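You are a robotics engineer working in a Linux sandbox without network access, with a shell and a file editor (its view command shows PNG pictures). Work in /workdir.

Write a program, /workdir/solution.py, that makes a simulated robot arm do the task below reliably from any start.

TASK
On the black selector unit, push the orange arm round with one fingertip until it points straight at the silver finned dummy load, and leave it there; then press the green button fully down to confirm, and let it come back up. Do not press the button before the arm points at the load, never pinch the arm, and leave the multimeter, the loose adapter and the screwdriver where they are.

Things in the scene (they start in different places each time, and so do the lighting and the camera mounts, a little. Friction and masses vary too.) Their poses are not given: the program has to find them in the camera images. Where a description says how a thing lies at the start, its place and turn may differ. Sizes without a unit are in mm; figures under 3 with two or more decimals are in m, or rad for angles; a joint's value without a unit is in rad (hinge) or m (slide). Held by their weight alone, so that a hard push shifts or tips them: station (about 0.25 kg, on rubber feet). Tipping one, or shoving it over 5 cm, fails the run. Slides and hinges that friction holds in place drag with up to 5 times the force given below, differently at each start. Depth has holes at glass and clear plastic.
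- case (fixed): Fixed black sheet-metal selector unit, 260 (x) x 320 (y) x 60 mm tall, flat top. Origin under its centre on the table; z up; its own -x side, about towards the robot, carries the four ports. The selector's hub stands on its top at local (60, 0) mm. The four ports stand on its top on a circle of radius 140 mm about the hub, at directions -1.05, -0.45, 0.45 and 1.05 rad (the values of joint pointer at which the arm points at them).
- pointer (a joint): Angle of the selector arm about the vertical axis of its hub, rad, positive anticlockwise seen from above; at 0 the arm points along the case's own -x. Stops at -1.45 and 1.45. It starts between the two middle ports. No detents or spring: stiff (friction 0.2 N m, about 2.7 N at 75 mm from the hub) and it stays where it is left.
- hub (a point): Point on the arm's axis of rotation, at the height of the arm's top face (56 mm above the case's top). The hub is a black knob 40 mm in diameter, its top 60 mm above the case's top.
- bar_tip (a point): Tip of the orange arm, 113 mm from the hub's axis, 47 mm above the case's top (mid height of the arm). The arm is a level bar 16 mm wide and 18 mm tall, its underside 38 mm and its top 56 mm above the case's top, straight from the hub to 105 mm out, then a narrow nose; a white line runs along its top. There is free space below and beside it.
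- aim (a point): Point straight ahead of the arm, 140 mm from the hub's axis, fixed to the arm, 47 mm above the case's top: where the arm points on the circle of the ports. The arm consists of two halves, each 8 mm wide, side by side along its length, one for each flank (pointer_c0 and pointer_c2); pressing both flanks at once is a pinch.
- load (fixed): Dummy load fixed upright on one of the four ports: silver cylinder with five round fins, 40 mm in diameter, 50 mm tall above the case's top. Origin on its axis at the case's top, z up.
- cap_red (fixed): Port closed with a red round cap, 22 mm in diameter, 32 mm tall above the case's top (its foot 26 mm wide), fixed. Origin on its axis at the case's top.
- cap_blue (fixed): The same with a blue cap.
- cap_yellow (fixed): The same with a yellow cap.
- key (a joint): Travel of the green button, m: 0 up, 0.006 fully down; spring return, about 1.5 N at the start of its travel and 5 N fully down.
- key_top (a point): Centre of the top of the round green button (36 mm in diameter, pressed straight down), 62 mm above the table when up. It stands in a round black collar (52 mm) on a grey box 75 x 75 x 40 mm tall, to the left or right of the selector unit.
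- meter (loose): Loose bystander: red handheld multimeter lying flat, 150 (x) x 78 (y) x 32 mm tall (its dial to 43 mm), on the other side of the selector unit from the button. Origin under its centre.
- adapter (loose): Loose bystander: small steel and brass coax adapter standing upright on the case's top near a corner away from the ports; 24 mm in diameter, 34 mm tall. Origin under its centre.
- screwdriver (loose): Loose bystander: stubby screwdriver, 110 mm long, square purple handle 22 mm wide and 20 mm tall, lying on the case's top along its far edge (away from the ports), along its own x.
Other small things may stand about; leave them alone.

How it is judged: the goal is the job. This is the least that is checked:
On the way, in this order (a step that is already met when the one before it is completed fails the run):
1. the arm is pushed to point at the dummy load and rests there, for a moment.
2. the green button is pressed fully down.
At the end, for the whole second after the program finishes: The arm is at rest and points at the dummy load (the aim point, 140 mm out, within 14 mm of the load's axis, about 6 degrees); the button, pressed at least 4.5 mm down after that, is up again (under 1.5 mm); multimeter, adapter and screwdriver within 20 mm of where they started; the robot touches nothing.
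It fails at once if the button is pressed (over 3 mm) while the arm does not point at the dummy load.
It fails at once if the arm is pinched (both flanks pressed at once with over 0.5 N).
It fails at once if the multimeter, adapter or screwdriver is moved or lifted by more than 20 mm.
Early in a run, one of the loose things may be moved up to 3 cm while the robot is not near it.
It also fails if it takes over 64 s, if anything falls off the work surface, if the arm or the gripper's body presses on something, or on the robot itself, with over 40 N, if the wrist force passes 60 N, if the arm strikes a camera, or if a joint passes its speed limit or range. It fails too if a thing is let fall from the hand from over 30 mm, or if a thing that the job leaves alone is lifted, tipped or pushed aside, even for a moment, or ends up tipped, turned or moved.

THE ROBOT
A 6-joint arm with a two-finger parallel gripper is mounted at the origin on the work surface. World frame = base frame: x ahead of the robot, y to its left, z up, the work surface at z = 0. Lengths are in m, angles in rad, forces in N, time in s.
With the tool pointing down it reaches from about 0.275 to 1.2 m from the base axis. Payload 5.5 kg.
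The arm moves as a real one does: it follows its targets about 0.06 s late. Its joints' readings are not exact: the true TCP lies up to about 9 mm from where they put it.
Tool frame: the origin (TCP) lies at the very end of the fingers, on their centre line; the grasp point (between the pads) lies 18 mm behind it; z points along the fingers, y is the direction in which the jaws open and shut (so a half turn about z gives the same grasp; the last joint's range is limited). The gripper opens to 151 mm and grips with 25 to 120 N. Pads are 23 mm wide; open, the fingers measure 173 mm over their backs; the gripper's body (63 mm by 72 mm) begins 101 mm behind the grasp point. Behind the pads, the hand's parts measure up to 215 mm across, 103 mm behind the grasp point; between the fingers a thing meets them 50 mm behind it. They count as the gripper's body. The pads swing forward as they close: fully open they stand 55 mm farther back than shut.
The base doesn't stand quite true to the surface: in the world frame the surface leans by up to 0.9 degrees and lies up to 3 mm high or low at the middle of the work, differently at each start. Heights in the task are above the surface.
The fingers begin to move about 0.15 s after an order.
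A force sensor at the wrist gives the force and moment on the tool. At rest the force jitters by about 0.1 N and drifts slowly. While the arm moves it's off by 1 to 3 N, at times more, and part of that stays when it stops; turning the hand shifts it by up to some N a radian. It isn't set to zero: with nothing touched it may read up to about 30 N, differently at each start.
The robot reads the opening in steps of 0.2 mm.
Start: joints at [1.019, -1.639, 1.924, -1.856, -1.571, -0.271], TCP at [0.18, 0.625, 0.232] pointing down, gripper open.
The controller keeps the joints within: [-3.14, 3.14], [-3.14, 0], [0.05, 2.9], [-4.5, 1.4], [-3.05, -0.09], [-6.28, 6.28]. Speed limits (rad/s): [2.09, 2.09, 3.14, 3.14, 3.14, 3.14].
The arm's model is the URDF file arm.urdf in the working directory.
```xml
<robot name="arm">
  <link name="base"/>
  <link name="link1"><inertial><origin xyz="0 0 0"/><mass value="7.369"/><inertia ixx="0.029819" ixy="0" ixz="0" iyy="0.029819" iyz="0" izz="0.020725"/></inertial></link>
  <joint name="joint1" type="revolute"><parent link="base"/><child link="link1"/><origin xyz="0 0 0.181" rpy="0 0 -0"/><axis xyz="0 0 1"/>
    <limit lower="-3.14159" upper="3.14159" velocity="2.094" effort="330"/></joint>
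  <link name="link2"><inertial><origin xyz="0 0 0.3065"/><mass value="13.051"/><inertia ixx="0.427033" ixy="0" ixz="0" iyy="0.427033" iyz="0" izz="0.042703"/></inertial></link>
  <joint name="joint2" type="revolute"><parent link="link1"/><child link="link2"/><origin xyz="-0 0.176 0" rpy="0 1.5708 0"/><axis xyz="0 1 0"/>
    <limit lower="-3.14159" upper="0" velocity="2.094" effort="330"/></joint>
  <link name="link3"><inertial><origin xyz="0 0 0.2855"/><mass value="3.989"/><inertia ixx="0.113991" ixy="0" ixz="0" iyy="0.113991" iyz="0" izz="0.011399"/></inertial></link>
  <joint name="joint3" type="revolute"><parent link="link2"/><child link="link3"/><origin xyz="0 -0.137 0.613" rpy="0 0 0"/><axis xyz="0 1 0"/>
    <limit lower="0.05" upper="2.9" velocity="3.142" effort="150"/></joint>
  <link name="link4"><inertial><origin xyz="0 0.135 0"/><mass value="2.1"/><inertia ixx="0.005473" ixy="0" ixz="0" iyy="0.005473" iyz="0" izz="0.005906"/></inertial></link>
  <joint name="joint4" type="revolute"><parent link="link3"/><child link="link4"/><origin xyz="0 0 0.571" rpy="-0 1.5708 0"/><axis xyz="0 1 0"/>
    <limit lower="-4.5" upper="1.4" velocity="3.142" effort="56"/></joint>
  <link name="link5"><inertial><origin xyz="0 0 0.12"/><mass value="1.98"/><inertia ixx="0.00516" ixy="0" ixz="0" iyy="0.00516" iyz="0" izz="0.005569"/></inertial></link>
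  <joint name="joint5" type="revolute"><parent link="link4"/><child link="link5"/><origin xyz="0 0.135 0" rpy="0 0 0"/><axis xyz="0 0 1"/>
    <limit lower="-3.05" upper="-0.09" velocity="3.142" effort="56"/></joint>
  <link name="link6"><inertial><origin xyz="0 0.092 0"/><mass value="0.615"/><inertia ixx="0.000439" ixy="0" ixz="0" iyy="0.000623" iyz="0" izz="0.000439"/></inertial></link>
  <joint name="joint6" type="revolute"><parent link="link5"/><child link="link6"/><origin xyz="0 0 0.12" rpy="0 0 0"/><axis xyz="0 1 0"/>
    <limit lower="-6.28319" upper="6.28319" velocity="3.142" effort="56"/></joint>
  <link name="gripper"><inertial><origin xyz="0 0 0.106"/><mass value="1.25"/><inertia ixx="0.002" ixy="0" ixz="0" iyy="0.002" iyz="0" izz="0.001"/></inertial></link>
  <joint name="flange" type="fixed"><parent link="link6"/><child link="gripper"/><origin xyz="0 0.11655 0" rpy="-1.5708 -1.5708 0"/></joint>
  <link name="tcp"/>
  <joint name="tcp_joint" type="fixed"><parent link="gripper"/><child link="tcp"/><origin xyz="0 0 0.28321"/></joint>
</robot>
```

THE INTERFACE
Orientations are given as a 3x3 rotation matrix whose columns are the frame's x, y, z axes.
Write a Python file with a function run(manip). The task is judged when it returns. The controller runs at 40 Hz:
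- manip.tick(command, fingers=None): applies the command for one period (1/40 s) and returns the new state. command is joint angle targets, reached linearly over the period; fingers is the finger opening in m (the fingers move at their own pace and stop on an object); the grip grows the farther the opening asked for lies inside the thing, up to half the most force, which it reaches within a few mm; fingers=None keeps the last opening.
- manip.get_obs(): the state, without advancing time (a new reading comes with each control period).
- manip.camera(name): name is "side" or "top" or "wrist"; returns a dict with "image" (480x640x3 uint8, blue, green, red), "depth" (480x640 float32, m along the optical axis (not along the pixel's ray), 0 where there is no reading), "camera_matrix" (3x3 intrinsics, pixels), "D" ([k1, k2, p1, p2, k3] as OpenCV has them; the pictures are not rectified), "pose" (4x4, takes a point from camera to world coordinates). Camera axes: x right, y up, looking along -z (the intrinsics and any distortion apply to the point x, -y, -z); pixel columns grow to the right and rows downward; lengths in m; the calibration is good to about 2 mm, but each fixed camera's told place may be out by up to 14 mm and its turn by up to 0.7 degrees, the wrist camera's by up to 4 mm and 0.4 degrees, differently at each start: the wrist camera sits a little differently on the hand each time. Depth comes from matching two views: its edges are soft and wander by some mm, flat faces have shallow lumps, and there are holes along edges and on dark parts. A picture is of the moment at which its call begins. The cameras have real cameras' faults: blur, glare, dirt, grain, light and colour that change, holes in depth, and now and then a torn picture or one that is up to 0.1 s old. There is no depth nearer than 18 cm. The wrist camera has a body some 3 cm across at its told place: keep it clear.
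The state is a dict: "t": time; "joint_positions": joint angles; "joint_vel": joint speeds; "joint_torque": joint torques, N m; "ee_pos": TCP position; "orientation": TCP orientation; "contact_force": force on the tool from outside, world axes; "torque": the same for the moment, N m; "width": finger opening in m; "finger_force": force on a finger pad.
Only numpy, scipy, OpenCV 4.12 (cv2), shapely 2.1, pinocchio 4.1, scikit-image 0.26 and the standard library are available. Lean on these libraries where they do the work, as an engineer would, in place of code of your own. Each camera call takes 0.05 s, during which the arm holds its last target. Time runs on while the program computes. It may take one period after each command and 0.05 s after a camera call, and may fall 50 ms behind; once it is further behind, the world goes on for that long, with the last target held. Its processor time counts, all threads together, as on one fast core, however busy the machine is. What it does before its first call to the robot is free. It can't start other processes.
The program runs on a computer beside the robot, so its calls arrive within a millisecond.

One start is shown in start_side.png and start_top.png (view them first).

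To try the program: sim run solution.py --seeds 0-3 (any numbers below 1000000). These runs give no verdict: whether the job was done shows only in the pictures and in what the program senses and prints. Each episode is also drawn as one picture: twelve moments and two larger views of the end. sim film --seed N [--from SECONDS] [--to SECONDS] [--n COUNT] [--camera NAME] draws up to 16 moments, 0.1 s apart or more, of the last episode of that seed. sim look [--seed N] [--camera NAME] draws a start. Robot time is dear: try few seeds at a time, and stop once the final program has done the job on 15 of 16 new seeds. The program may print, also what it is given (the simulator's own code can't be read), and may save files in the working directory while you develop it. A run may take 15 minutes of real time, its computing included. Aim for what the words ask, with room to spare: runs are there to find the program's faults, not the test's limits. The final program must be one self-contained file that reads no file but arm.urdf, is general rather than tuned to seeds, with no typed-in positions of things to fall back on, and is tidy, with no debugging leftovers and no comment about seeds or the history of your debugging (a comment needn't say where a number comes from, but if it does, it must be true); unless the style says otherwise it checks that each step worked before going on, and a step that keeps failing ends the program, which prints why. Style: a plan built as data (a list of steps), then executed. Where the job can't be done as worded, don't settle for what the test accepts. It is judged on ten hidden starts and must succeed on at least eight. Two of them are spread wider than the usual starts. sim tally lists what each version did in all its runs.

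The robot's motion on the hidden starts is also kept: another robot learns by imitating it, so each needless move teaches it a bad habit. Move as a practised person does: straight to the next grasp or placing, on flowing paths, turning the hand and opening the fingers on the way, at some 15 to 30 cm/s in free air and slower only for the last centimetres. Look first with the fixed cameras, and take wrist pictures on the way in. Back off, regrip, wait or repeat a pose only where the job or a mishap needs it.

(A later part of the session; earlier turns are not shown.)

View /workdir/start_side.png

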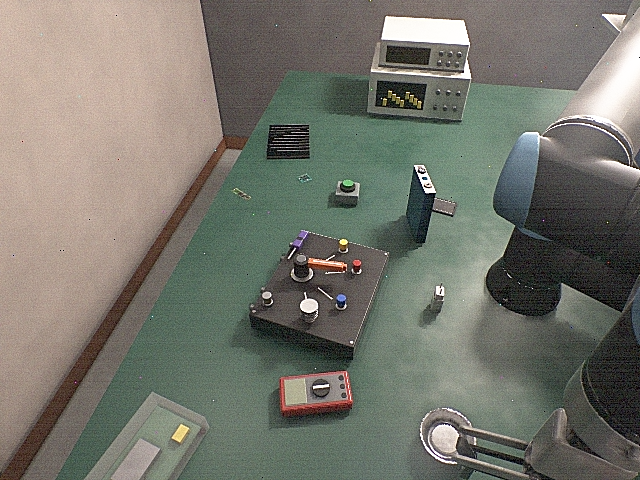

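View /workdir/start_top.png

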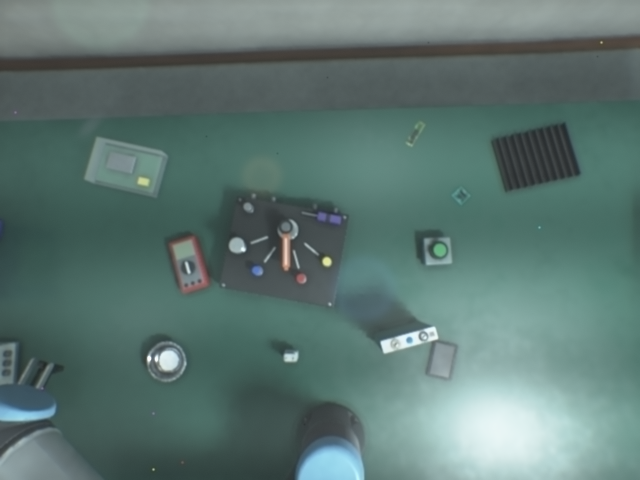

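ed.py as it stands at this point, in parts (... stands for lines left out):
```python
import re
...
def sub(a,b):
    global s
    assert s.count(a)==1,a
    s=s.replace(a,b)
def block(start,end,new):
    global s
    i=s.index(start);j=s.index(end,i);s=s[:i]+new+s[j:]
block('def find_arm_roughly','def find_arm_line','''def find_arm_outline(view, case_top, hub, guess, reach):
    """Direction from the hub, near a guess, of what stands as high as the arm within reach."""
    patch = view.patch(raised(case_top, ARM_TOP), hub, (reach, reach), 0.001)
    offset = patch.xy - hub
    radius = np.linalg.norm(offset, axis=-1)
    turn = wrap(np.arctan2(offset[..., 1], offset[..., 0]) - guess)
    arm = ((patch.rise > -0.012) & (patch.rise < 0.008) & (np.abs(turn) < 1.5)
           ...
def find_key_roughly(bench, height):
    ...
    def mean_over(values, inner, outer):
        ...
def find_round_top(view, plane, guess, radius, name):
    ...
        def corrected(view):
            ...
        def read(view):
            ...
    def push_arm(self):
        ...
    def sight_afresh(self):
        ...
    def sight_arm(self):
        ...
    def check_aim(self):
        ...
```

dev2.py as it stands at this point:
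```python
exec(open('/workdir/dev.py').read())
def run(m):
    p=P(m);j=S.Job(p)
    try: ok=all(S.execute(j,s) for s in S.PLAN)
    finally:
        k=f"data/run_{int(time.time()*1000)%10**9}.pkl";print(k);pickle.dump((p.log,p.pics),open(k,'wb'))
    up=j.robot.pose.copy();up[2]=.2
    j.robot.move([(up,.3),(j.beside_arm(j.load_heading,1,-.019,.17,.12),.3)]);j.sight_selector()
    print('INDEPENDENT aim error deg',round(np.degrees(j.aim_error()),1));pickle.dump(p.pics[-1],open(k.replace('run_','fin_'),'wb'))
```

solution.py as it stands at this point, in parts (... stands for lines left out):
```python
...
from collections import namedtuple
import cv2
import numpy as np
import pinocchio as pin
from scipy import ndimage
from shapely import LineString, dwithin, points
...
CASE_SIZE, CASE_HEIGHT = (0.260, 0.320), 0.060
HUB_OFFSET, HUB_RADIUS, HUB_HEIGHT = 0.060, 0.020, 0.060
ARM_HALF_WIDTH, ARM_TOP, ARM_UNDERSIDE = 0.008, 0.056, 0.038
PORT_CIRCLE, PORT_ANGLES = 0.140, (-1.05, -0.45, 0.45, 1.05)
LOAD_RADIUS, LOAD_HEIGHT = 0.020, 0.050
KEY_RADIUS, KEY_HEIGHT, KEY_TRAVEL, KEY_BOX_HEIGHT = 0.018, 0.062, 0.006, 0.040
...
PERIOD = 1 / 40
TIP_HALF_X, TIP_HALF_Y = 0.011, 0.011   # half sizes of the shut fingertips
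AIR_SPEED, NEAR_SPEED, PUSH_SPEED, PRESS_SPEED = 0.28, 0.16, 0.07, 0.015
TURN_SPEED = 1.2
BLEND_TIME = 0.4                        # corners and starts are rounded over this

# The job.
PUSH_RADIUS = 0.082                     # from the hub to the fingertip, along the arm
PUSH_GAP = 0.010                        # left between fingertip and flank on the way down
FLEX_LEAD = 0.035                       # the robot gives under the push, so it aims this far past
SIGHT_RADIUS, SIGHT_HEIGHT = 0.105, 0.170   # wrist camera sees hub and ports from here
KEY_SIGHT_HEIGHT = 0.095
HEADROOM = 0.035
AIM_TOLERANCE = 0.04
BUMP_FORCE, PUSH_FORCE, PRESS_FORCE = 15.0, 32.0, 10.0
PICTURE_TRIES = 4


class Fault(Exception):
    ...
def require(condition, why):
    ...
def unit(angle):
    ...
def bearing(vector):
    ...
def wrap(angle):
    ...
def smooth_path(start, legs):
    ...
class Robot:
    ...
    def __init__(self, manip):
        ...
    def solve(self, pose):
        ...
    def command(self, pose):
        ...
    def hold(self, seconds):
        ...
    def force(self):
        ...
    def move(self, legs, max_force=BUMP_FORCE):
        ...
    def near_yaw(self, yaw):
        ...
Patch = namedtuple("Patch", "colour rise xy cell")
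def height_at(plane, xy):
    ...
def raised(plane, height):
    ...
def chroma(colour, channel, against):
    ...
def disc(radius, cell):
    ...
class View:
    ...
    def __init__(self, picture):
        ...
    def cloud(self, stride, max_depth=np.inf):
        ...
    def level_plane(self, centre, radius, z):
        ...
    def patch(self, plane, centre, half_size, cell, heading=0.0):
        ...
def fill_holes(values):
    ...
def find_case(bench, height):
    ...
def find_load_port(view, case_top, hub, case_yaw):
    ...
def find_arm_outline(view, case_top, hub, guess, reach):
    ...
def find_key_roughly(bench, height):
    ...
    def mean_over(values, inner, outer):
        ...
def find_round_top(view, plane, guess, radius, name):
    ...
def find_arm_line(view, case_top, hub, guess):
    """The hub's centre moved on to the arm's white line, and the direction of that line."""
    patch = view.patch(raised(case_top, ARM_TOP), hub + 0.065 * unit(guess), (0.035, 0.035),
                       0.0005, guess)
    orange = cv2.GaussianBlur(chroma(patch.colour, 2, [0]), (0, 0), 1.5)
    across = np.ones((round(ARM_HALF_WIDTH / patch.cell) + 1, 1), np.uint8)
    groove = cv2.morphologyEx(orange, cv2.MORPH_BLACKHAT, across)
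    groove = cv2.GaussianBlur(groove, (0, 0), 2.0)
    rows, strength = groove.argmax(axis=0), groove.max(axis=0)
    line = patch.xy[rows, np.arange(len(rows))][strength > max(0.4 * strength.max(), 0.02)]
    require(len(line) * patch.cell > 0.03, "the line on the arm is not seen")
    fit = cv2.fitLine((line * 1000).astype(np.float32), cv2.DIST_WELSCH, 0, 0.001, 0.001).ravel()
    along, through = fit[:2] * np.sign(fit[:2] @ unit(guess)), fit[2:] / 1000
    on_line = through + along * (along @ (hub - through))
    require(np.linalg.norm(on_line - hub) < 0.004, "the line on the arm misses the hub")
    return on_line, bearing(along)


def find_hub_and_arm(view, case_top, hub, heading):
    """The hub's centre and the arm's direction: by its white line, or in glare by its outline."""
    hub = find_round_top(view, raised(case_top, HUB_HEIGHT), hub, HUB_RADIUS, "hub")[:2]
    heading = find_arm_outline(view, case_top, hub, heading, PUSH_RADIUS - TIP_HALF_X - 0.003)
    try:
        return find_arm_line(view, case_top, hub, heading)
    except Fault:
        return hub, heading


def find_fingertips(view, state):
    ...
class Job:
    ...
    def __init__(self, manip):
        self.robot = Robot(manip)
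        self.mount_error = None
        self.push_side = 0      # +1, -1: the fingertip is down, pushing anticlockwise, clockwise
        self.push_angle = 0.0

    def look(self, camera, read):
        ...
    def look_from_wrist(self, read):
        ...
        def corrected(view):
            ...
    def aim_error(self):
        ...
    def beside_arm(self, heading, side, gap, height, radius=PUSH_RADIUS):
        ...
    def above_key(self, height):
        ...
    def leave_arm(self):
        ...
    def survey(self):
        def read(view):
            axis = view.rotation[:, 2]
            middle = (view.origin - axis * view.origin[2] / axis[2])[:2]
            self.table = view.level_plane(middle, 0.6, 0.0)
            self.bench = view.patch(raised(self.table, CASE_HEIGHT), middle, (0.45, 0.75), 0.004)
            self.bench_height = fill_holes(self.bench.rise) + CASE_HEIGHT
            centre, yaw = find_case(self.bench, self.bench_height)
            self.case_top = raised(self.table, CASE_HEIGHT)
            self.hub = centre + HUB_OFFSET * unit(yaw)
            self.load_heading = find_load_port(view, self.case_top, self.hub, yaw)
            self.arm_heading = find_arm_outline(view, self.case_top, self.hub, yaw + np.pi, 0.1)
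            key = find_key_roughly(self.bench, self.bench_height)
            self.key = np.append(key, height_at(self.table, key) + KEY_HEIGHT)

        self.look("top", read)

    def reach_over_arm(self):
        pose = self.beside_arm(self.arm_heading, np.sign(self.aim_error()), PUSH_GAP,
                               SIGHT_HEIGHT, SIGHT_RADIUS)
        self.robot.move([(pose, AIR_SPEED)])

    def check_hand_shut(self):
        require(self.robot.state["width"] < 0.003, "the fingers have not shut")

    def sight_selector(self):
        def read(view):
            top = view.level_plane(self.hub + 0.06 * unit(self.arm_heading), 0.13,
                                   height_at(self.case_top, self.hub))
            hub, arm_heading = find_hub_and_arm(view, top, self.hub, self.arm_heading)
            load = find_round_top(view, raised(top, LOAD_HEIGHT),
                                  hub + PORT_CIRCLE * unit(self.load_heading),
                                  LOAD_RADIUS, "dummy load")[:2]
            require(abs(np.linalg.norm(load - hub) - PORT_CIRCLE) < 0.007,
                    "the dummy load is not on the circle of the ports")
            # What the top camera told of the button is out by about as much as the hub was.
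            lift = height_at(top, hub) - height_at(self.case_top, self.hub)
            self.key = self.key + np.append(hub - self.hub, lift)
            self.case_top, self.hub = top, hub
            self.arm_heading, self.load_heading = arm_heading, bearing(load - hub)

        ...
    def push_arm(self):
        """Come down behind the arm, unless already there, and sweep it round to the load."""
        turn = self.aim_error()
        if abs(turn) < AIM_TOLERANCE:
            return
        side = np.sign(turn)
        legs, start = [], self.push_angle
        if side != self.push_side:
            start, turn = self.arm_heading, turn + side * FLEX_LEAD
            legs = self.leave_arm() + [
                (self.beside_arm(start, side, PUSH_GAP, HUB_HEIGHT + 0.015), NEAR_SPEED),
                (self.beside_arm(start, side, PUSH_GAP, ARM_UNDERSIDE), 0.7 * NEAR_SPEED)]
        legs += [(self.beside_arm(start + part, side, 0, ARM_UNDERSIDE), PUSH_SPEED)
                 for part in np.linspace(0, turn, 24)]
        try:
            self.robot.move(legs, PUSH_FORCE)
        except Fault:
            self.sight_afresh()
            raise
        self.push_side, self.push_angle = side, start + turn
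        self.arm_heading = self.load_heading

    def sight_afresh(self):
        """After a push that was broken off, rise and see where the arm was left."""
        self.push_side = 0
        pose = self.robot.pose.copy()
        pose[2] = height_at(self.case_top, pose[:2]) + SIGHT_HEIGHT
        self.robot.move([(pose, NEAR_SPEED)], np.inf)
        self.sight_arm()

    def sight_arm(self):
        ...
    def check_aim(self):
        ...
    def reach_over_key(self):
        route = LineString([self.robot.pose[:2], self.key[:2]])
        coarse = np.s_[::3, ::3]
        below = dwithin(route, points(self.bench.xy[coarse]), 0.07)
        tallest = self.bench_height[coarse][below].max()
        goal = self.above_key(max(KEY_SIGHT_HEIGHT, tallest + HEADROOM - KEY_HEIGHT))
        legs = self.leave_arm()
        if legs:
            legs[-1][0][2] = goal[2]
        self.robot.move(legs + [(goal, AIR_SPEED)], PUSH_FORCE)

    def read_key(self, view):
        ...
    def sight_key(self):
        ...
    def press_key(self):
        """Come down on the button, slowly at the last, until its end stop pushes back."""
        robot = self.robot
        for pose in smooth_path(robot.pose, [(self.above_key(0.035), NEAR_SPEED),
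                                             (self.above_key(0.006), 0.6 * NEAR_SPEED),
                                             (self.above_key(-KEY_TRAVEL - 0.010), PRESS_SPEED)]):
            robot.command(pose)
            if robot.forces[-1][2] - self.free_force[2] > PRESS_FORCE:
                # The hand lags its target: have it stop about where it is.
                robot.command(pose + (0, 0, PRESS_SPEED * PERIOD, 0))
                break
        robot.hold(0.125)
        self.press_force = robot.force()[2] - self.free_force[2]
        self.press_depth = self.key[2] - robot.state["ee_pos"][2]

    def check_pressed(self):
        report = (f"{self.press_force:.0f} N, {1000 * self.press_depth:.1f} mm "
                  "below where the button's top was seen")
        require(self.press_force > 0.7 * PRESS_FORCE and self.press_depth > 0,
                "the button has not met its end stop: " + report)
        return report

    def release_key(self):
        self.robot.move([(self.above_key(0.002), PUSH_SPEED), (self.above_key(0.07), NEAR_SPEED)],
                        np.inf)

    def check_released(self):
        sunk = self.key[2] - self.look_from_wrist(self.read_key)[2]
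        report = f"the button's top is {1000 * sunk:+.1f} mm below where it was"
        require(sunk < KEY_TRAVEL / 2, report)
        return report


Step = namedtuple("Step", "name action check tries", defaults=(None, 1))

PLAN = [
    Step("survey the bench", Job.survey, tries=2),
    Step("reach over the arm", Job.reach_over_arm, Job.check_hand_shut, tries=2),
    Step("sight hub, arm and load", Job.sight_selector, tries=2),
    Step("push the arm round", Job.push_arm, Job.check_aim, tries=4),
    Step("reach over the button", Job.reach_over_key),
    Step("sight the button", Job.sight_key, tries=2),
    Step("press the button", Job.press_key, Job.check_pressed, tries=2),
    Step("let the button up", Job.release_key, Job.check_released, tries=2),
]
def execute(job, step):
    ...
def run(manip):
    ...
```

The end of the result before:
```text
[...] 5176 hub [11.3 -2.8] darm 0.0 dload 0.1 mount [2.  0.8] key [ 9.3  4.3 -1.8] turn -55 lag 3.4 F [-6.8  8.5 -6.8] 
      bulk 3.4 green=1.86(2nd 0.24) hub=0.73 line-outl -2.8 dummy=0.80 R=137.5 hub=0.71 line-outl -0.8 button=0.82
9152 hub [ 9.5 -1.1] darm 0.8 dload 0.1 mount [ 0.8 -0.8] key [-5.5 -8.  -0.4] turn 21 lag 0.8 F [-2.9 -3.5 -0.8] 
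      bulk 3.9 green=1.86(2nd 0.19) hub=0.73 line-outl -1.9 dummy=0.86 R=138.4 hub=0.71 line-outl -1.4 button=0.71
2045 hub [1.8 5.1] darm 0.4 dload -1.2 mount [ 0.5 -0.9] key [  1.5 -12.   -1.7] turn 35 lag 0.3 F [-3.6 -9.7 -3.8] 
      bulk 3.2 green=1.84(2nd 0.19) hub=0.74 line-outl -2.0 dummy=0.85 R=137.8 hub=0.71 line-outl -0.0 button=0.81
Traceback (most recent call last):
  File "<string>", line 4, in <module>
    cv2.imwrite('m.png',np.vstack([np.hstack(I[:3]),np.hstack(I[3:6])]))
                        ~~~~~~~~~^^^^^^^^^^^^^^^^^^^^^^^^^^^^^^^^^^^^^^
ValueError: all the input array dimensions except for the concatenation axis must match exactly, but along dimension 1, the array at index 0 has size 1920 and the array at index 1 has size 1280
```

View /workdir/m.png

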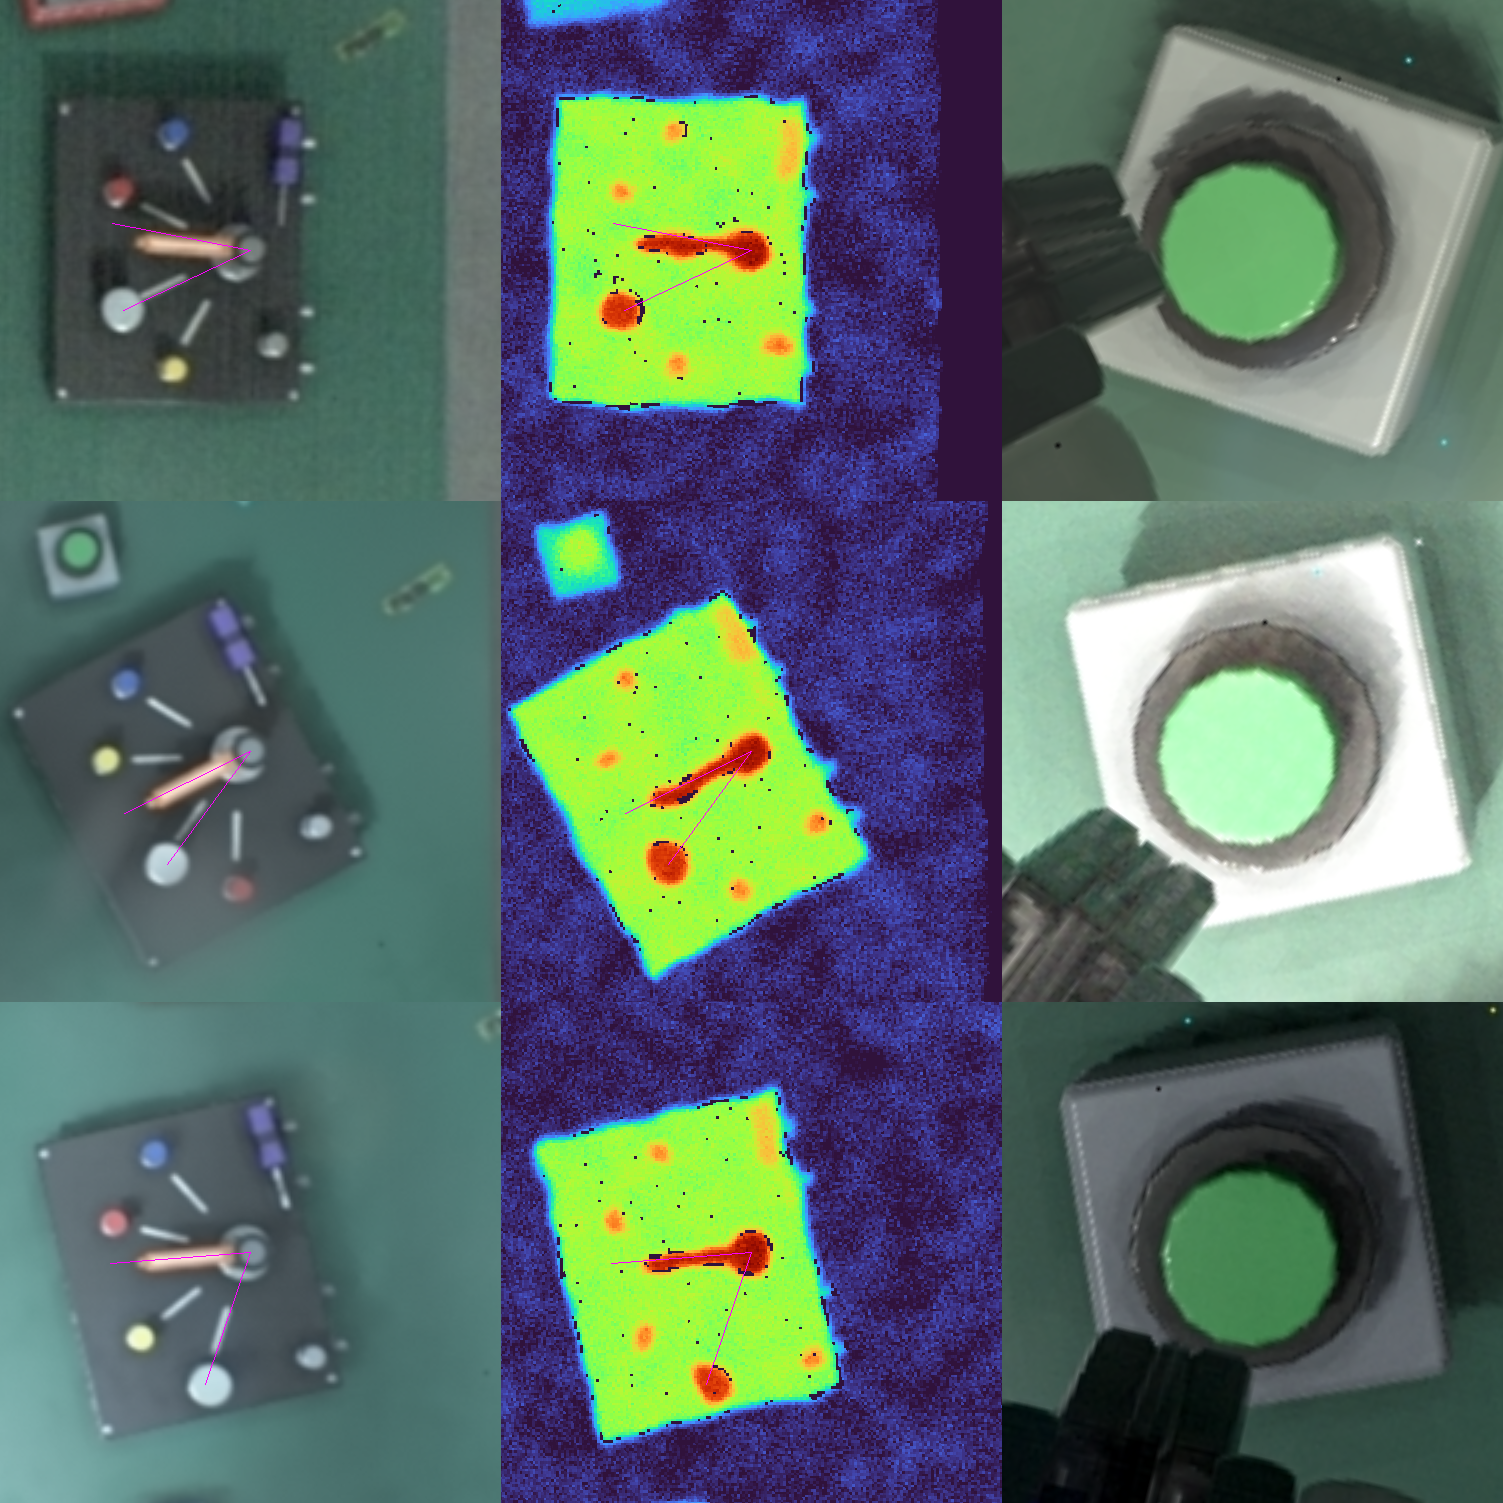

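```bash
cd /workdir; cat > ed2.py <<'E'
exec(open('ed.py').read().split("block('def find_arm_roughly'")[0])
sub('"""The hub\'s centre moved on to the arm\'s white line, and the direction of that line."""','"""Direction of the white line on the arm."""')
block('    on_line = through','\n\ndef find_hub_and_arm','''    heading = bearing(along)
    require(abs(unit(heading + np.pi / 2) @ (hub - through)) < 0.005,
            "the line on the arm misses the hub")
    return heading
''')
sub('return find_arm_line(view, case_top, hub, heading)','return hub, find_arm_line(view, case_top, hub, heading)')
sub('KEY_SIGHT_HEIGHT = 0.095\n','KEY_SIGHT_BACK, KEY_SIGHT_HEIGHT = 0.020, 0.090   # and the button past the fingertips\n')
sub('''        legs = self.leave_arm()
        if legs:''','''        goal[:2] -= KEY_SIGHT_BACK * unit(goal[3])
        legs = self.leave_arm()
        if legs:''')
sub('''        self.robot.move([(self.above_key(0.002), PUSH_SPEED), (self.above_key(0.07), NEAR_SPEED)],
                        np.inf)
''','''        pose = self.robot.pose.copy()
        pose[2] = max(pose[2], self.key[2] + KEY_SIGHT_HEIGHT)
        self.robot.move([(pose, NEAR_SPEED)], np.inf)
''')
sub('''    def check_hand_shut''','''    def widen_view(self):
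        self.robot.move([(self.robot.pose + (0, 0, 0.05, 0), NEAR_SPEED)])

    def check_hand_shut''')
block('        self.mount_error = None','    def look(','''        self.bench = self.bench_height = None       # the top camera's map
        self.mount_error = None                     # of the wrist camera, in the tool's x and y
        self.case_top = self.hub = self.key = None  # a plane, an (x, y) and an (x, y, z)
        self.arm_heading = self.load_heading = None
        self.push_side = 0      # +1, -1: the fingertip is down, pushing anticlockwise, clockwise
        self.push_angle = 0.0   # the heading to which it has swept
        self.free_force = None  # the wrist's reading with nothing touched

''')
s=s.replace('self.table','table')
block('        self.press_force = robot','    def release_key','''
    def check_pressed(self):
        force = self.robot.force()[2] - self.free_force[2]
        depth = self.key[2] - self.robot.state["ee_pos"][2]
        report = f"{force:.0f} N, {1000 * depth:.1f} mm below where the button's top was seen"
        require(force > 0.7 * PRESS_FORCE and depth > 0,
                "the button has not met its end stop: " + report)
        return report

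''')
block('Step = namedtuple','def run(','''# A step is tried until its check passes; recover comes between the tries.
Step = namedtuple("Step", "name action check recover tries", defaults=(None, None, 1))

PLAN = [
    Step("survey the bench", Job.survey, tries=2),
    Step("reach over the arm", Job.reach_over_arm, Job.check_hand_shut, tries=2),
    Step("sight hub, arm and load", Job.sight_selector, recover=Job.widen_view, tries=3),
    Step("push the arm round", Job.push_arm, Job.check_aim, tries=4),
    Step("reach over the button", Job.reach_over_key),
    Step("sight the button", Job.sight_key, recover=Job.widen_view, tries=3),
    Step("press the button", Job.press_key, Job.check_pressed, tries=2),
    Step("let the button up", Job.release_key, Job.check_released, Job.widen_view, tries=2),
]


def execute(job, step):
    """Carry out one step; tell whether it worked."""
    for attempt in range(step.tries):
        try:
            if attempt and step.recover:
                step.recover(job)
            step.action(job)
            report = step.check(job) if step.check else None
        except Fault as fault:
            print(f"{step.name}: failed, {fault}")
        else:
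            print(f"{step.name}: {report or 'done'}")
            return True
    return False


''')
open('solution.py','w').write(s)
E
python3 ed2.py; python3 c.py 9
cat > dev3.py <<'E'
exec(open('/workdir/dev.py').read())
# injected faults: first push broken off half way, second overshoots, first sightings fail, colour washed out
def run(m):
    p=P(m); cam=p.camera
    def white(n):
        c=cam(n)
        if n=='wrist': c=dict(c,image=np.full_like(c['image'],255))
        return c
    p.camera=white
    mv=S.Robot.move; n=[0]
    def move(self,legs,f=15.):
        if len(legs)>20:
            n[0]+=1
            if n[0]==1:
                mv(self,legs[:12],f); S.FLEX_LEAD=.15; raise S.Fault('injected')
            S.FLEX_LEAD=.035
        mv(self,legs,f)
    S.Robot.move=move
    rk=S.Job.read_key; k=[0]
    def read_key(self,v):
        k[0]+=1
        if k[0]<=4: raise S.Fault('injected')
        return rk(self,v)
    S.Job.read_key=read_key
    S.run(p)
E
sim run dev3.py --seeds 9
```

```text
6086 hub [-7.  -8.2] darm -0.9 dload 0.6 mount [-2.1  0.7] key [ 5.   6.5 -0. ] turn -29 lag 1.8 F [-6.5  9.8 -7.5] 
      bulk 3.6 green=1.82(2nd 0.21) hub=0.71 line-outl -1.1 dummy=0.79 R=137.8 hub=0.71 line-outl -0.8 button=0.85
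9879 hub [-2.9 -3.1] darm 1.8 dload 0.4 mount [-0.7  0.6] key [  2.  -10.5  -1.4] turn -26 lag 1.6 F [-2.1  8.3 -3.7] 
      bulk 4.6 green=1.77(2nd 0.22) hub=0.73 line-outl -2.1 dummy=0.78 R=137.7 hub=0.72 line-outl -0.9 button=0.92
2230 hub [ 13.5 -21. ] darm 1.6 dload -1.8 mount [-0.5 -3.2] key [ 6.5  8.  -4.3] turn -68 lag 3.6 F [-9.6 10.7 -4.7] 
      bulk 3.1 green=1.86(2nd 0.19) hub=0.72 line-outl -1.9 dummy=0.80 R=137.1 hub=0.67 line-outl -0.8 button=0.85
4014 hub [1.9 4.7] darm -2.0 dload -1.7 mount [1.5 0. ] key [ 3. -4. -3.] turn -28 lag 2.1 F [-2.8  5.4 -3.1] 
      bulk 4.2 green=1.86(2nd 0.21) hub=0.71 line-outl -1.9 dummy=0.78 R=137.8 hub=0.71 line-outl -0.8 button=0.91
4619 hub [ 9.1 -0.8] darm -1.0 dload -0.9 mount [3.6 1.9] key [  0.7 -12.7  -0.9] turn 67 lag 1.4 F [ -9.7 -10.6  -4.1] 
      bulk 4.1 green=1.69(2nd 0.21) hub=0.70 line-outl -0.7 dummy=0.87 R=139.8 hub=0.72 line-outl -1.2 button=0.63
4714 hub [6.9 4.3] darm 0.3 dload 0.3 mount [1.2 1.5] key [8.3 0.7 1.2] turn 28 lag 1.0 F [-5.6 -5.3 -2.6] 
      bulk 4.7 green=1.70(2nd 0.18) hub=0.72 line-outl -1.5 dummy=0.84 R=140.3 hub=0.73 line-outl -1.1 button=0.92
5176 hub [12.  -0.8] darm 0.0 dload 0.7 mount [2.  0.8] key [ 8.5  2.5 -1.8] turn -55 lag 3.1 F [-6.8  8.5 -6.8] 
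      bulk 3.4 green=1.86(2nd 0.24) hub=0.73 line-outl -2.8 dummy=0.80 R=135.8 hub=0.72 line-outl -1.0 button=0.82
9152 hub [9.1 1.5] darm 0.8 dload 1.1 mount [ 0.8 -0.8] key [ -4.5 -10.5  -0.3] turn 22 lag 0.7 F [-2.9 -3.5 -0.8] 
      bulk 3.9 green=1.86(2nd 0.19) hub=0.73 line-outl -1.9 dummy=0.86 R=139.3 hub=0.71 line-outl -1.8 button=0.72
2045 hub [1.9 7.3] darm 0.4 dload -0.5 mount [ 0.5 -0.9] key [  1.5 -14.5  -1.6] turn 36 lag 1.2 F [-3.6 -9.7 -3.8] 
      bulk 3.2 green=1.84(2nd 0.19) hub=0.74 line-outl -2.0 dummy=0.84 R=138.9 hub=0.71 line-outl -1.1 button=0.79
seed 9: ran (20.7 s)
  peaks (forces smoothed over 0.04 s; joint_speed as a share of its limit): {'wrist_N': 21.5, 'joint_speed': 0.33}
  printed:
    survey the bench: done
    reach over the arm: done
    sight hub, arm and load: done
    push the arm round: failed, injected
    push the arm round: failed, the arm points +6.6 degrees from the load
    push the arm round: failed, the arm points -3.4 degrees from the load
    push the arm round: the arm points -0.0 degrees from the load
    reach over the button: done
    sight the button: failed, injected
    sight the button: done
    press the button: 18 N, 10.0 mm below where the button's top was seen
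    let the button up: the button's top is +0.9 mm below where it was
    Job done.
seed 9 drawn, picture: /workdir/pics/film_12_9.png
1 run
```

View /workdir/pics/film_12_9.png

```bash
cd /workdir; sed -i 's/PORT_CIRCLE) < 0.007/PORT_CIRCLE) < 0.010/; s/-KEY_TRAVEL - 0.010/-KEY_TRAVEL - 0.012/' solution.py; sed -n '1,48p;300,560p' solution.py; sim run solution.py --seeds 100-107 | grep -v ': done\|printed'
```

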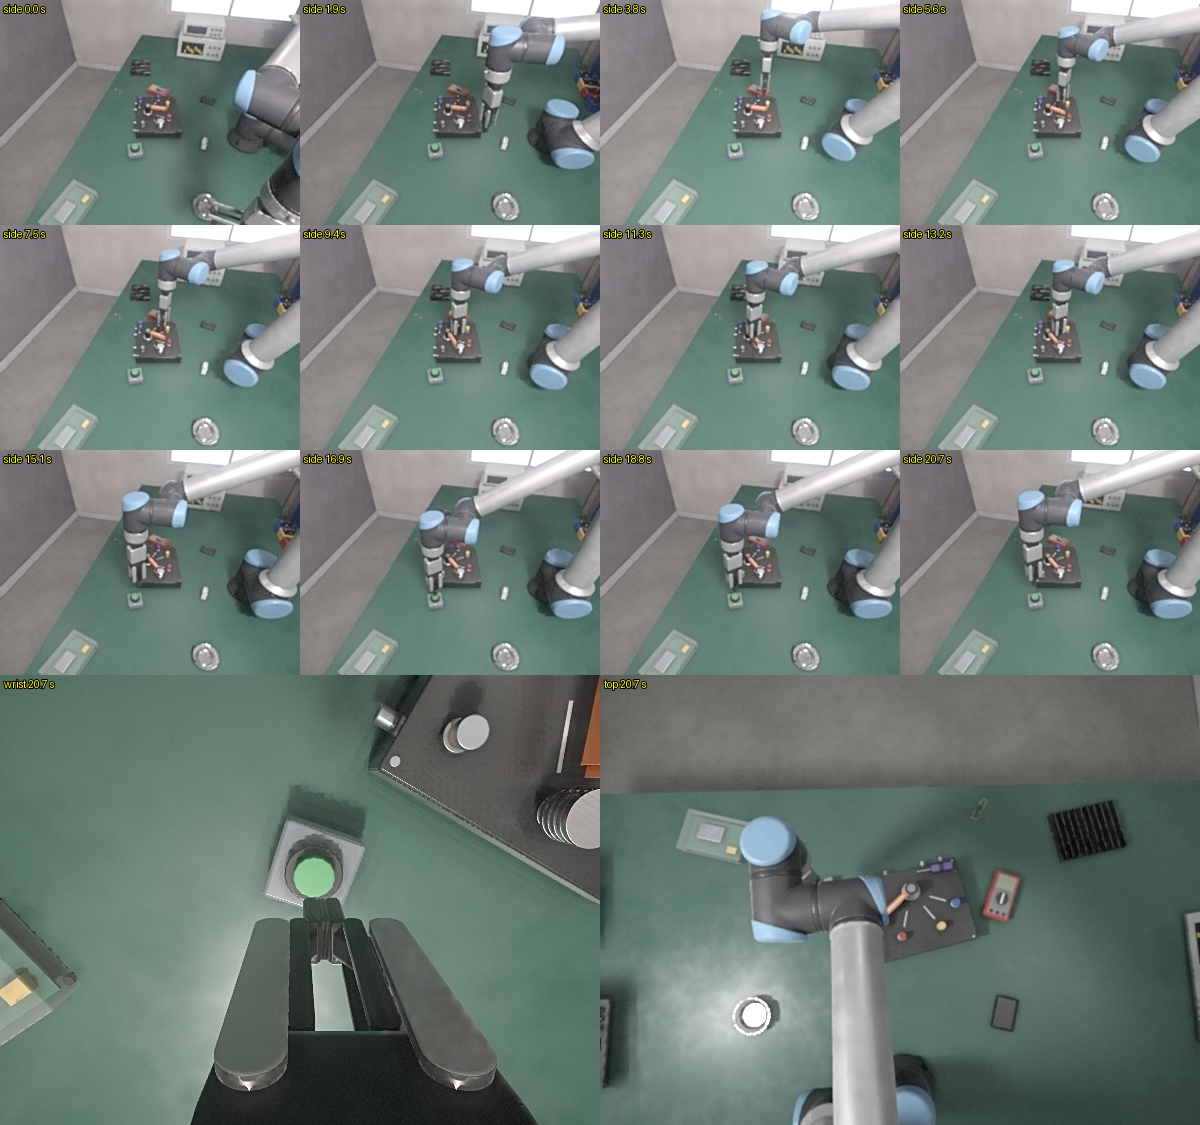

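```text
"""Push the selector's arm round to the dummy load, then press the green button.

The top camera finds everything roughly and the wrist camera refines it on the
way in. The hand works shut and pointing down, so a pose is (x, y, z, yaw), yaw
being the direction of the tool's x axis, the side that carries the camera.
The arm is pushed with the back of one fingertip, the camera facing the hub.
"""
from collections import namedtuple

import cv2
import numpy as np
import pinocchio as pin
from scipy import ndimage
from shapely import LineString, dwithin, points

cv2.setNumThreads(1)

# The things (m, rad). Heights on the selector unit are above the case's top.
CASE_SIZE, CASE_HEIGHT = (0.260, 0.320), 0.060
HUB_OFFSET, HUB_RADIUS, HUB_HEIGHT = 0.060, 0.020, 0.060
ARM_HALF_WIDTH, ARM_TOP, ARM_UNDERSIDE = 0.008, 0.056, 0.038
PORT_CIRCLE, PORT_ANGLES = 0.140, (-1.05, -0.45, 0.45, 1.05)
LOAD_RADIUS, LOAD_HEIGHT = 0.020, 0.050
KEY_RADIUS, KEY_HEIGHT, KEY_TRAVEL, KEY_BOX_HEIGHT = 0.018, 0.062, 0.006, 0.040

# The robot.
PERIOD = 1 / 40
TIP_HALF_X, TIP_HALF_Y = 0.011, 0.011   # half sizes of the shut fingertips
AIR_SPEED, NEAR_SPEED, PUSH_SPEED, PRESS_SPEED = 0.28, 0.16, 0.07, 0.015
TURN_SPEED = 1.2
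BLEND_TIME = 0.4                        # corners and starts are rounded over this

# The job.
PUSH_RADIUS = 0.082                     # from the hub to the fingertip, along the arm
PUSH_GAP = 0.010                        # left between fingertip and flank on the way down
FLEX_LEAD = 0.035                       # the robot gives under the push, so it aims this far past
SIGHT_RADIUS, SIGHT_HEIGHT = 0.105, 0.170   # wrist camera sees hub and ports from here
KEY_SIGHT_BACK, KEY_SIGHT_HEIGHT = 0.020, 0.090   # and the button past the fingertips
HEADROOM = 0.035
AIM_TOLERANCE = 0.04
BUMP_FORCE, PUSH_FORCE, PRESS_FORCE = 15.0, 32.0, 10.0
PICTURE_TRIES = 4


class Fault(Exception):
    """A step did not work; the message says why."""


    across = np.ones((round(ARM_HALF_WIDTH / patch.cell) + 1, 1), np.uint8)
    groove = cv2.morphologyEx(orange, cv2.MORPH_BLACKHAT, across)
    groove = cv2.GaussianBlur(groove, (0, 0), 2.0)
    rows, strength = groove.argmax(axis=0), groove.max(axis=0)
    line = patch.xy[rows, np.arange(len(rows))][strength > max(0.4 * strength.max(), 0.02)]
    require(len(line) * patch.cell > 0.03, "the line on the arm is not seen")
    fit = cv2.fitLine((line * 1000).astype(np.float32), cv2.DIST_WELSCH, 0, 0.001, 0.001).ravel()
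    along, through = fit[:2] * np.sign(fit[:2] @ unit(guess)), fit[2:] / 1000
    heading = bearing(along)
    require(abs(unit(heading + np.pi / 2) @ (hub - through)) < 0.005,
            "the line on the arm misses the hub")
    return heading


def find_hub_and_arm(view, case_top, hub, heading):
    """The hub's centre and the arm's direction: by its white line, or in glare by its outline."""
    hub = find_round_top(view, raised(case_top, HUB_HEIGHT), hub, HUB_RADIUS, "hub")[:2]
    heading = find_arm_outline(view, case_top, hub, heading, PUSH_RADIUS - TIP_HALF_X - 0.003)
    try:
        return hub, find_arm_line(view, case_top, hub, heading)
    except Fault:
        return hub, heading


def find_fingertips(view, state):
    """Where the wrist camera sees the fingertips, in x and y of the tool: its mounting error.

    Zero if they are not seen well.
    """
    cloud = (view.cloud(1, max_depth=0.25) - state["ee_pos"]) @ state["orientation"]
    face = cloud[np.all(np.abs(cloud - (TIP_HALF_X, 0, -0.02)) < (0.008, 0.02, 0.012), axis=1)]
    if len(face) < 100:
        return np.zeros(2)
    left, right = np.percentile(face[:, 1], (2, 98))
    if abs(right - left - 2 * TIP_HALF_Y) > 0.005:
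        return np.zeros(2)
    return np.array([np.median(face[:, 0]) - TIP_HALF_X, (left + right) / 2])


# ------------------------------------------------------------------ the job

class Job:
    """What is known of the scene, and the actions and checks of the plan."""

    def __init__(self, manip):
        self.robot = Robot(manip)
        self.bench = self.bench_height = None       # the top camera's map
        self.mount_error = None                     # of the wrist camera, in the tool's x and y
        self.case_top = self.hub = self.key = None  # a plane, an (x, y) and an (x, y, z)
        self.arm_heading = self.load_heading = None
        self.push_side = 0      # +1, -1: the fingertip is down, pushing anticlockwise, clockwise
        self.push_angle = 0.0   # the heading to which it has swept
        self.free_force = None  # the wrist's reading with nothing touched

    def look(self, camera, read):
        """Read a picture; take another if it cannot be read."""
        for tries_left in reversed(range(PICTURE_TRIES)):
            try:
                return read(View(self.robot.manip.camera(camera)))
            except Fault:
                if not tries_left:
                    raise

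    def look_from_wrist(self, read):
        """Read a wrist picture once the hand is still, the camera's mounting error taken out."""
        def corrected(view):
            state = self.robot.state
            if self.mount_error is None:
                self.mount_error = find_fingertips(view, state)
            view.origin = view.origin - state["orientation"][:, :2] @ self.mount_error
            return read(view)

        self.robot.hold(0.075)
        return self.look("wrist", corrected)

    def aim_error(self):
        return wrap(self.load_heading - self.arm_heading)

    def beside_arm(self, heading, side, gap, height, radius=PUSH_RADIUS):
        """Pose of the fingertip, a gap behind the flank of an arm that points along heading."""
        offset = side * (ARM_HALF_WIDTH + TIP_HALF_Y + gap)
        xy = self.hub + radius * unit(heading) - offset * unit(heading + np.pi / 2)
        return np.array([*xy, height_at(self.case_top, xy) + height,
                         self.robot.near_yaw(heading + np.pi)])

    def above_key(self, height):
        return np.append(self.key + (0, 0, height), self.robot.pose[3])

    def leave_arm(self):
        """Legs that draw the fingertip off the flank and up, if it is down."""
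        side, self.push_side = self.push_side, 0
        if not side:
            return []
        return [(self.beside_arm(self.push_angle, side, 0.005, ARM_UNDERSIDE + 0.004), PUSH_SPEED),
                (self.beside_arm(self.push_angle, side, 0.008, HUB_HEIGHT + HEADROOM), NEAR_SPEED)]

    def survey(self):
        def read(view):
            axis = view.rotation[:, 2]
            middle = (view.origin - axis * view.origin[2] / axis[2])[:2]
            table = view.level_plane(middle, 0.6, 0.0)
            self.bench = view.patch(raised(table, CASE_HEIGHT), middle, (0.45, 0.75), 0.004)
            self.bench_height = fill_holes(self.bench.rise) + CASE_HEIGHT
            centre, yaw = find_case(self.bench, self.bench_height)
            self.case_top = raised(table, CASE_HEIGHT)
            self.hub = centre + HUB_OFFSET * unit(yaw)
            self.load_heading = find_load_port(view, self.case_top, self.hub, yaw)
            self.arm_heading = find_arm_outline(view, self.case_top, self.hub, yaw + np.pi, 0.1)
            key = find_key_roughly(self.bench, self.bench_height)
            self.key = np.append(key, height_at(table, key) + KEY_HEIGHT)

        self.look("top", read)

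    def reach_over_arm(self):
        pose = self.beside_arm(self.arm_heading, np.sign(self.aim_error()), PUSH_GAP,
                               SIGHT_HEIGHT, SIGHT_RADIUS)
        self.robot.move([(pose, AIR_SPEED)])

    def widen_view(self):
        self.robot.move([(self.robot.pose + (0, 0, 0.05, 0), NEAR_SPEED)])

    def check_hand_shut(self):
        require(self.robot.state["width"] < 0.003, "the fingers have not shut")

    def sight_selector(self):
        def read(view):
            top = view.level_plane(self.hub + 0.06 * unit(self.arm_heading), 0.13,
                                   height_at(self.case_top, self.hub))
            hub, arm_heading = find_hub_and_arm(view, top, self.hub, self.arm_heading)
            load = find_round_top(view, raised(top, LOAD_HEIGHT),
                                  hub + PORT_CIRCLE * unit(self.load_heading),
                                  LOAD_RADIUS, "dummy load")[:2]
            require(abs(np.linalg.norm(load - hub) - PORT_CIRCLE) < 0.010,
                    "the dummy load is not on the circle of the ports")
            # What the top camera told of the button is out by about as much as the hub was.
            lift = height_at(top, hub) - height_at(self.case_top, self.hub)
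            self.key = self.key + np.append(hub - self.hub, lift)
            self.case_top, self.hub = top, hub
            self.arm_heading, self.load_heading = arm_heading, bearing(load - hub)

        self.look_from_wrist(read)

    def push_arm(self):
        """Come down behind the arm, unless already there, and sweep it round to the load."""
        turn = self.aim_error()
        if abs(turn) < AIM_TOLERANCE:
            return
        side = np.sign(turn)
        legs, start = [], self.push_angle
        if side != self.push_side:
            start, turn = self.arm_heading, turn + side * FLEX_LEAD
            legs = self.leave_arm() + [
                (self.beside_arm(start, side, PUSH_GAP, HUB_HEIGHT + 0.015), NEAR_SPEED),
                (self.beside_arm(start, side, PUSH_GAP, ARM_UNDERSIDE), 0.7 * NEAR_SPEED)]
        legs += [(self.beside_arm(start + part, side, 0, ARM_UNDERSIDE), PUSH_SPEED)
                 for part in np.linspace(0, turn, 24)]
        try:
            self.robot.move(legs, PUSH_FORCE)
        except Fault:
            self.sight_afresh()
            raise
        self.push_side, self.push_angle = side, start + turn
        self.arm_heading = self.load_heading

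    def sight_afresh(self):
        """After a push that was broken off, rise and see where the arm was left."""
        self.push_side = 0
        pose = self.robot.pose.copy()
        pose[2] = height_at(self.case_top, pose[:2]) + SIGHT_HEIGHT
        self.robot.move([(pose, NEAR_SPEED)], np.inf)
        self.sight_arm()

    def sight_arm(self):
        _, self.arm_heading = self.look_from_wrist(lambda view: find_hub_and_arm(
            view, self.case_top, self.hub, self.robot.pose[3] + np.pi))

    def check_aim(self):
        self.sight_arm()
        report = f"the arm points {np.degrees(self.aim_error()):+.1f} degrees from the load"
        require(abs(self.aim_error()) < AIM_TOLERANCE, report)
        return report

    def reach_over_key(self):
        route = LineString([self.robot.pose[:2], self.key[:2]])
        coarse = np.s_[::3, ::3]
        below = dwithin(route, points(self.bench.xy[coarse]), 0.07)
        tallest = self.bench_height[coarse][below].max()
        goal = self.above_key(max(KEY_SIGHT_HEIGHT, tallest + HEADROOM - KEY_HEIGHT))
        goal[:2] -= KEY_SIGHT_BACK * unit(goal[3])
        legs = self.leave_arm()
        if legs:
            legs[-1][0][2] = goal[2]
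        self.robot.move(legs + [(goal, AIR_SPEED)], PUSH_FORCE)

    def read_key(self, view):
        table = view.level_plane(self.key[:2], 0.2, self.key[2] - KEY_HEIGHT)
        return find_round_top(view, raised(table, KEY_HEIGHT), self.key[:2], KEY_RADIUS, "button")

    def sight_key(self):
        self.key = self.look_from_wrist(self.read_key)
        self.free_force = self.robot.force()

    def press_key(self):
        """Come down on the button, slowly at the last, until its end stop pushes back."""
        robot = self.robot
        for pose in smooth_path(robot.pose, [(self.above_key(0.035), NEAR_SPEED),
                                             (self.above_key(0.006), 0.6 * NEAR_SPEED),
                                             (self.above_key(-KEY_TRAVEL - 0.012), PRESS_SPEED)]):
            robot.command(pose)
            if robot.forces[-1][2] - self.free_force[2] > PRESS_FORCE:
                # The hand lags its target: have it stop about where it is.
                robot.command(pose + (0, 0, PRESS_SPEED * PERIOD, 0))
                break
        robot.hold(0.125)

    def check_pressed(self):
        force = self.robot.force()[2] - self.free_force[2]
        depth = self.key[2] - self.robot.state["ee_pos"][2]
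        report = f"{force:.0f} N, {1000 * depth:.1f} mm below where the button's top was seen"
        require(force > 0.7 * PRESS_FORCE and depth > 0,
                "the button has not met its end stop: " + report)
        return report

    def release_key(self):
        pose = self.robot.pose.copy()
        pose[2] = max(pose[2], self.key[2] + KEY_SIGHT_HEIGHT)
        self.robot.move([(pose, NEAR_SPEED)], np.inf)

    def check_released(self):
        sunk = self.key[2] - self.look_from_wrist(self.read_key)[2]
        report = f"the button's top is {1000 * sunk:+.1f} mm below where it was"
        require(sunk < KEY_TRAVEL / 2, report)
        return report


# A step is tried until its check passes; recover comes between the tries.
Step = namedtuple("Step", "name action check recover tries", defaults=(None, None, 1))

PLAN = [
    Step("survey the bench", Job.survey, tries=2),
    Step("reach over the arm", Job.reach_over_arm, Job.check_hand_shut, tries=2),
    Step("sight hub, arm and load", Job.sight_selector, recover=Job.widen_view, tries=3),
    Step("push the arm round", Job.push_arm, Job.check_aim, tries=4),
    Step("reach over the button", Job.reach_over_key),
    Step("sight the button", Job.sight_key, recover=Job.widen_view, tries=3),
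    Step("press the button", Job.press_key, Job.check_pressed, tries=2),
    Step("let the button up", Job.release_key, Job.check_released, Job.widen_view, tries=2),
]


def execute(job, step):
    """Carry out one step; tell whether it worked."""
    for attempt in range(step.tries):
        try:
            if attempt and step.recover:
                step.recover(job)
            step.action(job)
            report = step.check(job) if step.check else None
        except Fault as fault:
            print(f"{step.name}: failed, {fault}")
        else:
seed 100: ran (13.83 s, 0.38 s of it while the program computed)
  peaks (forces smoothed over 0.04 s; joint_speed as a share of its limit): {'wrist_N': 20.84, 'joint_speed': 0.3}
    push the arm round: the arm points +0.2 degrees from the load
    press the button: 16 N, 7.2 mm below where the button's top was seen
    let the button up: the button's top is +0.1 mm below where it was
    Job done.
seed 101: ran (12.92 s, 0.22 s of it while the program computed)
  peaks (forces smoothed over 0.04 s; joint_speed as a share of its limit): {'wrist_N': 18.64, 'joint_speed': 0.3}
    push the arm round: the arm points -0.7 degrees from the load
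    press the button: 17 N, 9.0 mm below where the button's top was seen
    let the button up: the button's top is -0.1 mm below where it was
    Job done.
seed 102: ran (12.1 s)
  peaks (forces smoothed over 0.04 s; joint_speed as a share of its limit): {'wrist_N': 19.91, 'joint_speed': 0.3}
    push the arm round: the arm points +1.5 degrees from the load
    press the button: 17 N, 3.7 mm below where the button's top was seen
    let the button up: the button's top is +0.3 mm below where it was
    Job done.
seed 103: ran (12.87 s)
  peaks (forces smoothed over 0.04 s; joint_speed as a share of its limit): {'wrist_N': 20.29, 'joint_speed': 0.3}
    push the arm round: the arm points +0.5 degrees from the load
    press the button: 18 N, 8.0 mm below where the button's top was seen
    let the button up: the button's top is +0.2 mm below where it was
    Job done.
seed 104: ran (12.5 s, 0.42 s of it while the program computed)
  peaks (forces smoothed over 0.04 s; joint_speed as a share of its limit): {'wrist_N': 21.69, 'joint_speed': 0.32}
    push the arm round: the arm points -0.1 degrees from the load
    press the button: 19 N, 7.8 mm below where the button's top was seen
    let the button up: the button's top is +0.5 mm below where it was
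    Job done.
seed 105: ran (11.97 s)
  peaks (forces smoothed over 0.04 s; joint_speed as a share of its limit): {'wrist_N': 18.19, 'joint_speed': 0.31}
    push the arm round: the arm points -1.1 degrees from the load
    press the button: 15 N, 6.7 mm below where the button's top was seen
    let the button up: the button's top is -0.1 mm below where it was
    Job done.
seed 106: ran (13.13 s, 0.31 s of it while the program computed)
  peaks (forces smoothed over 0.04 s; joint_speed as a share of its limit): {'wrist_N': 14.51, 'joint_speed': 0.3}
    push the arm round: the arm points +0.6 degrees from the load
    press the button: 13 N, 7.9 mm below where the button's top was seen
    let the button up: the button's top is +0.3 mm below where it was
    Job done.
seed 107: ran (12.84 s, 0.07 s of it while the program computed)
  peaks (forces smoothed over 0.04 s; joint_speed as a share of its limit): {'wrist_N': 22.76, 'joint_speed': 0.35}
    push the arm round: the arm points -1.2 degrees from the load
    press the button: 20 N, 4.4 mm below where the button's top was seen
    let the button up: the button's top is +0.2 mm below where it was
    Job done.
seed 100 drawn, picture: /workdir/pics/film_20_100.png
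seed 101 drawn, picture: /workdir/pics/film_20_101.png
seed 102 drawn, picture: /workdir/pics/film_20_102.png
seed 103 drawn, picture: /workdir/pics/film_20_103.png
seed 104 drawn, picture: /workdir/pics/film_20_104.png
seed 105 drawn, picture: /workdir/pics/film_20_105.png
seed 106 drawn, picture: /workdir/pics/film_20_106.png
seed 107 drawn, picture: /workdir/pics/film_20_107.png
8 run
```

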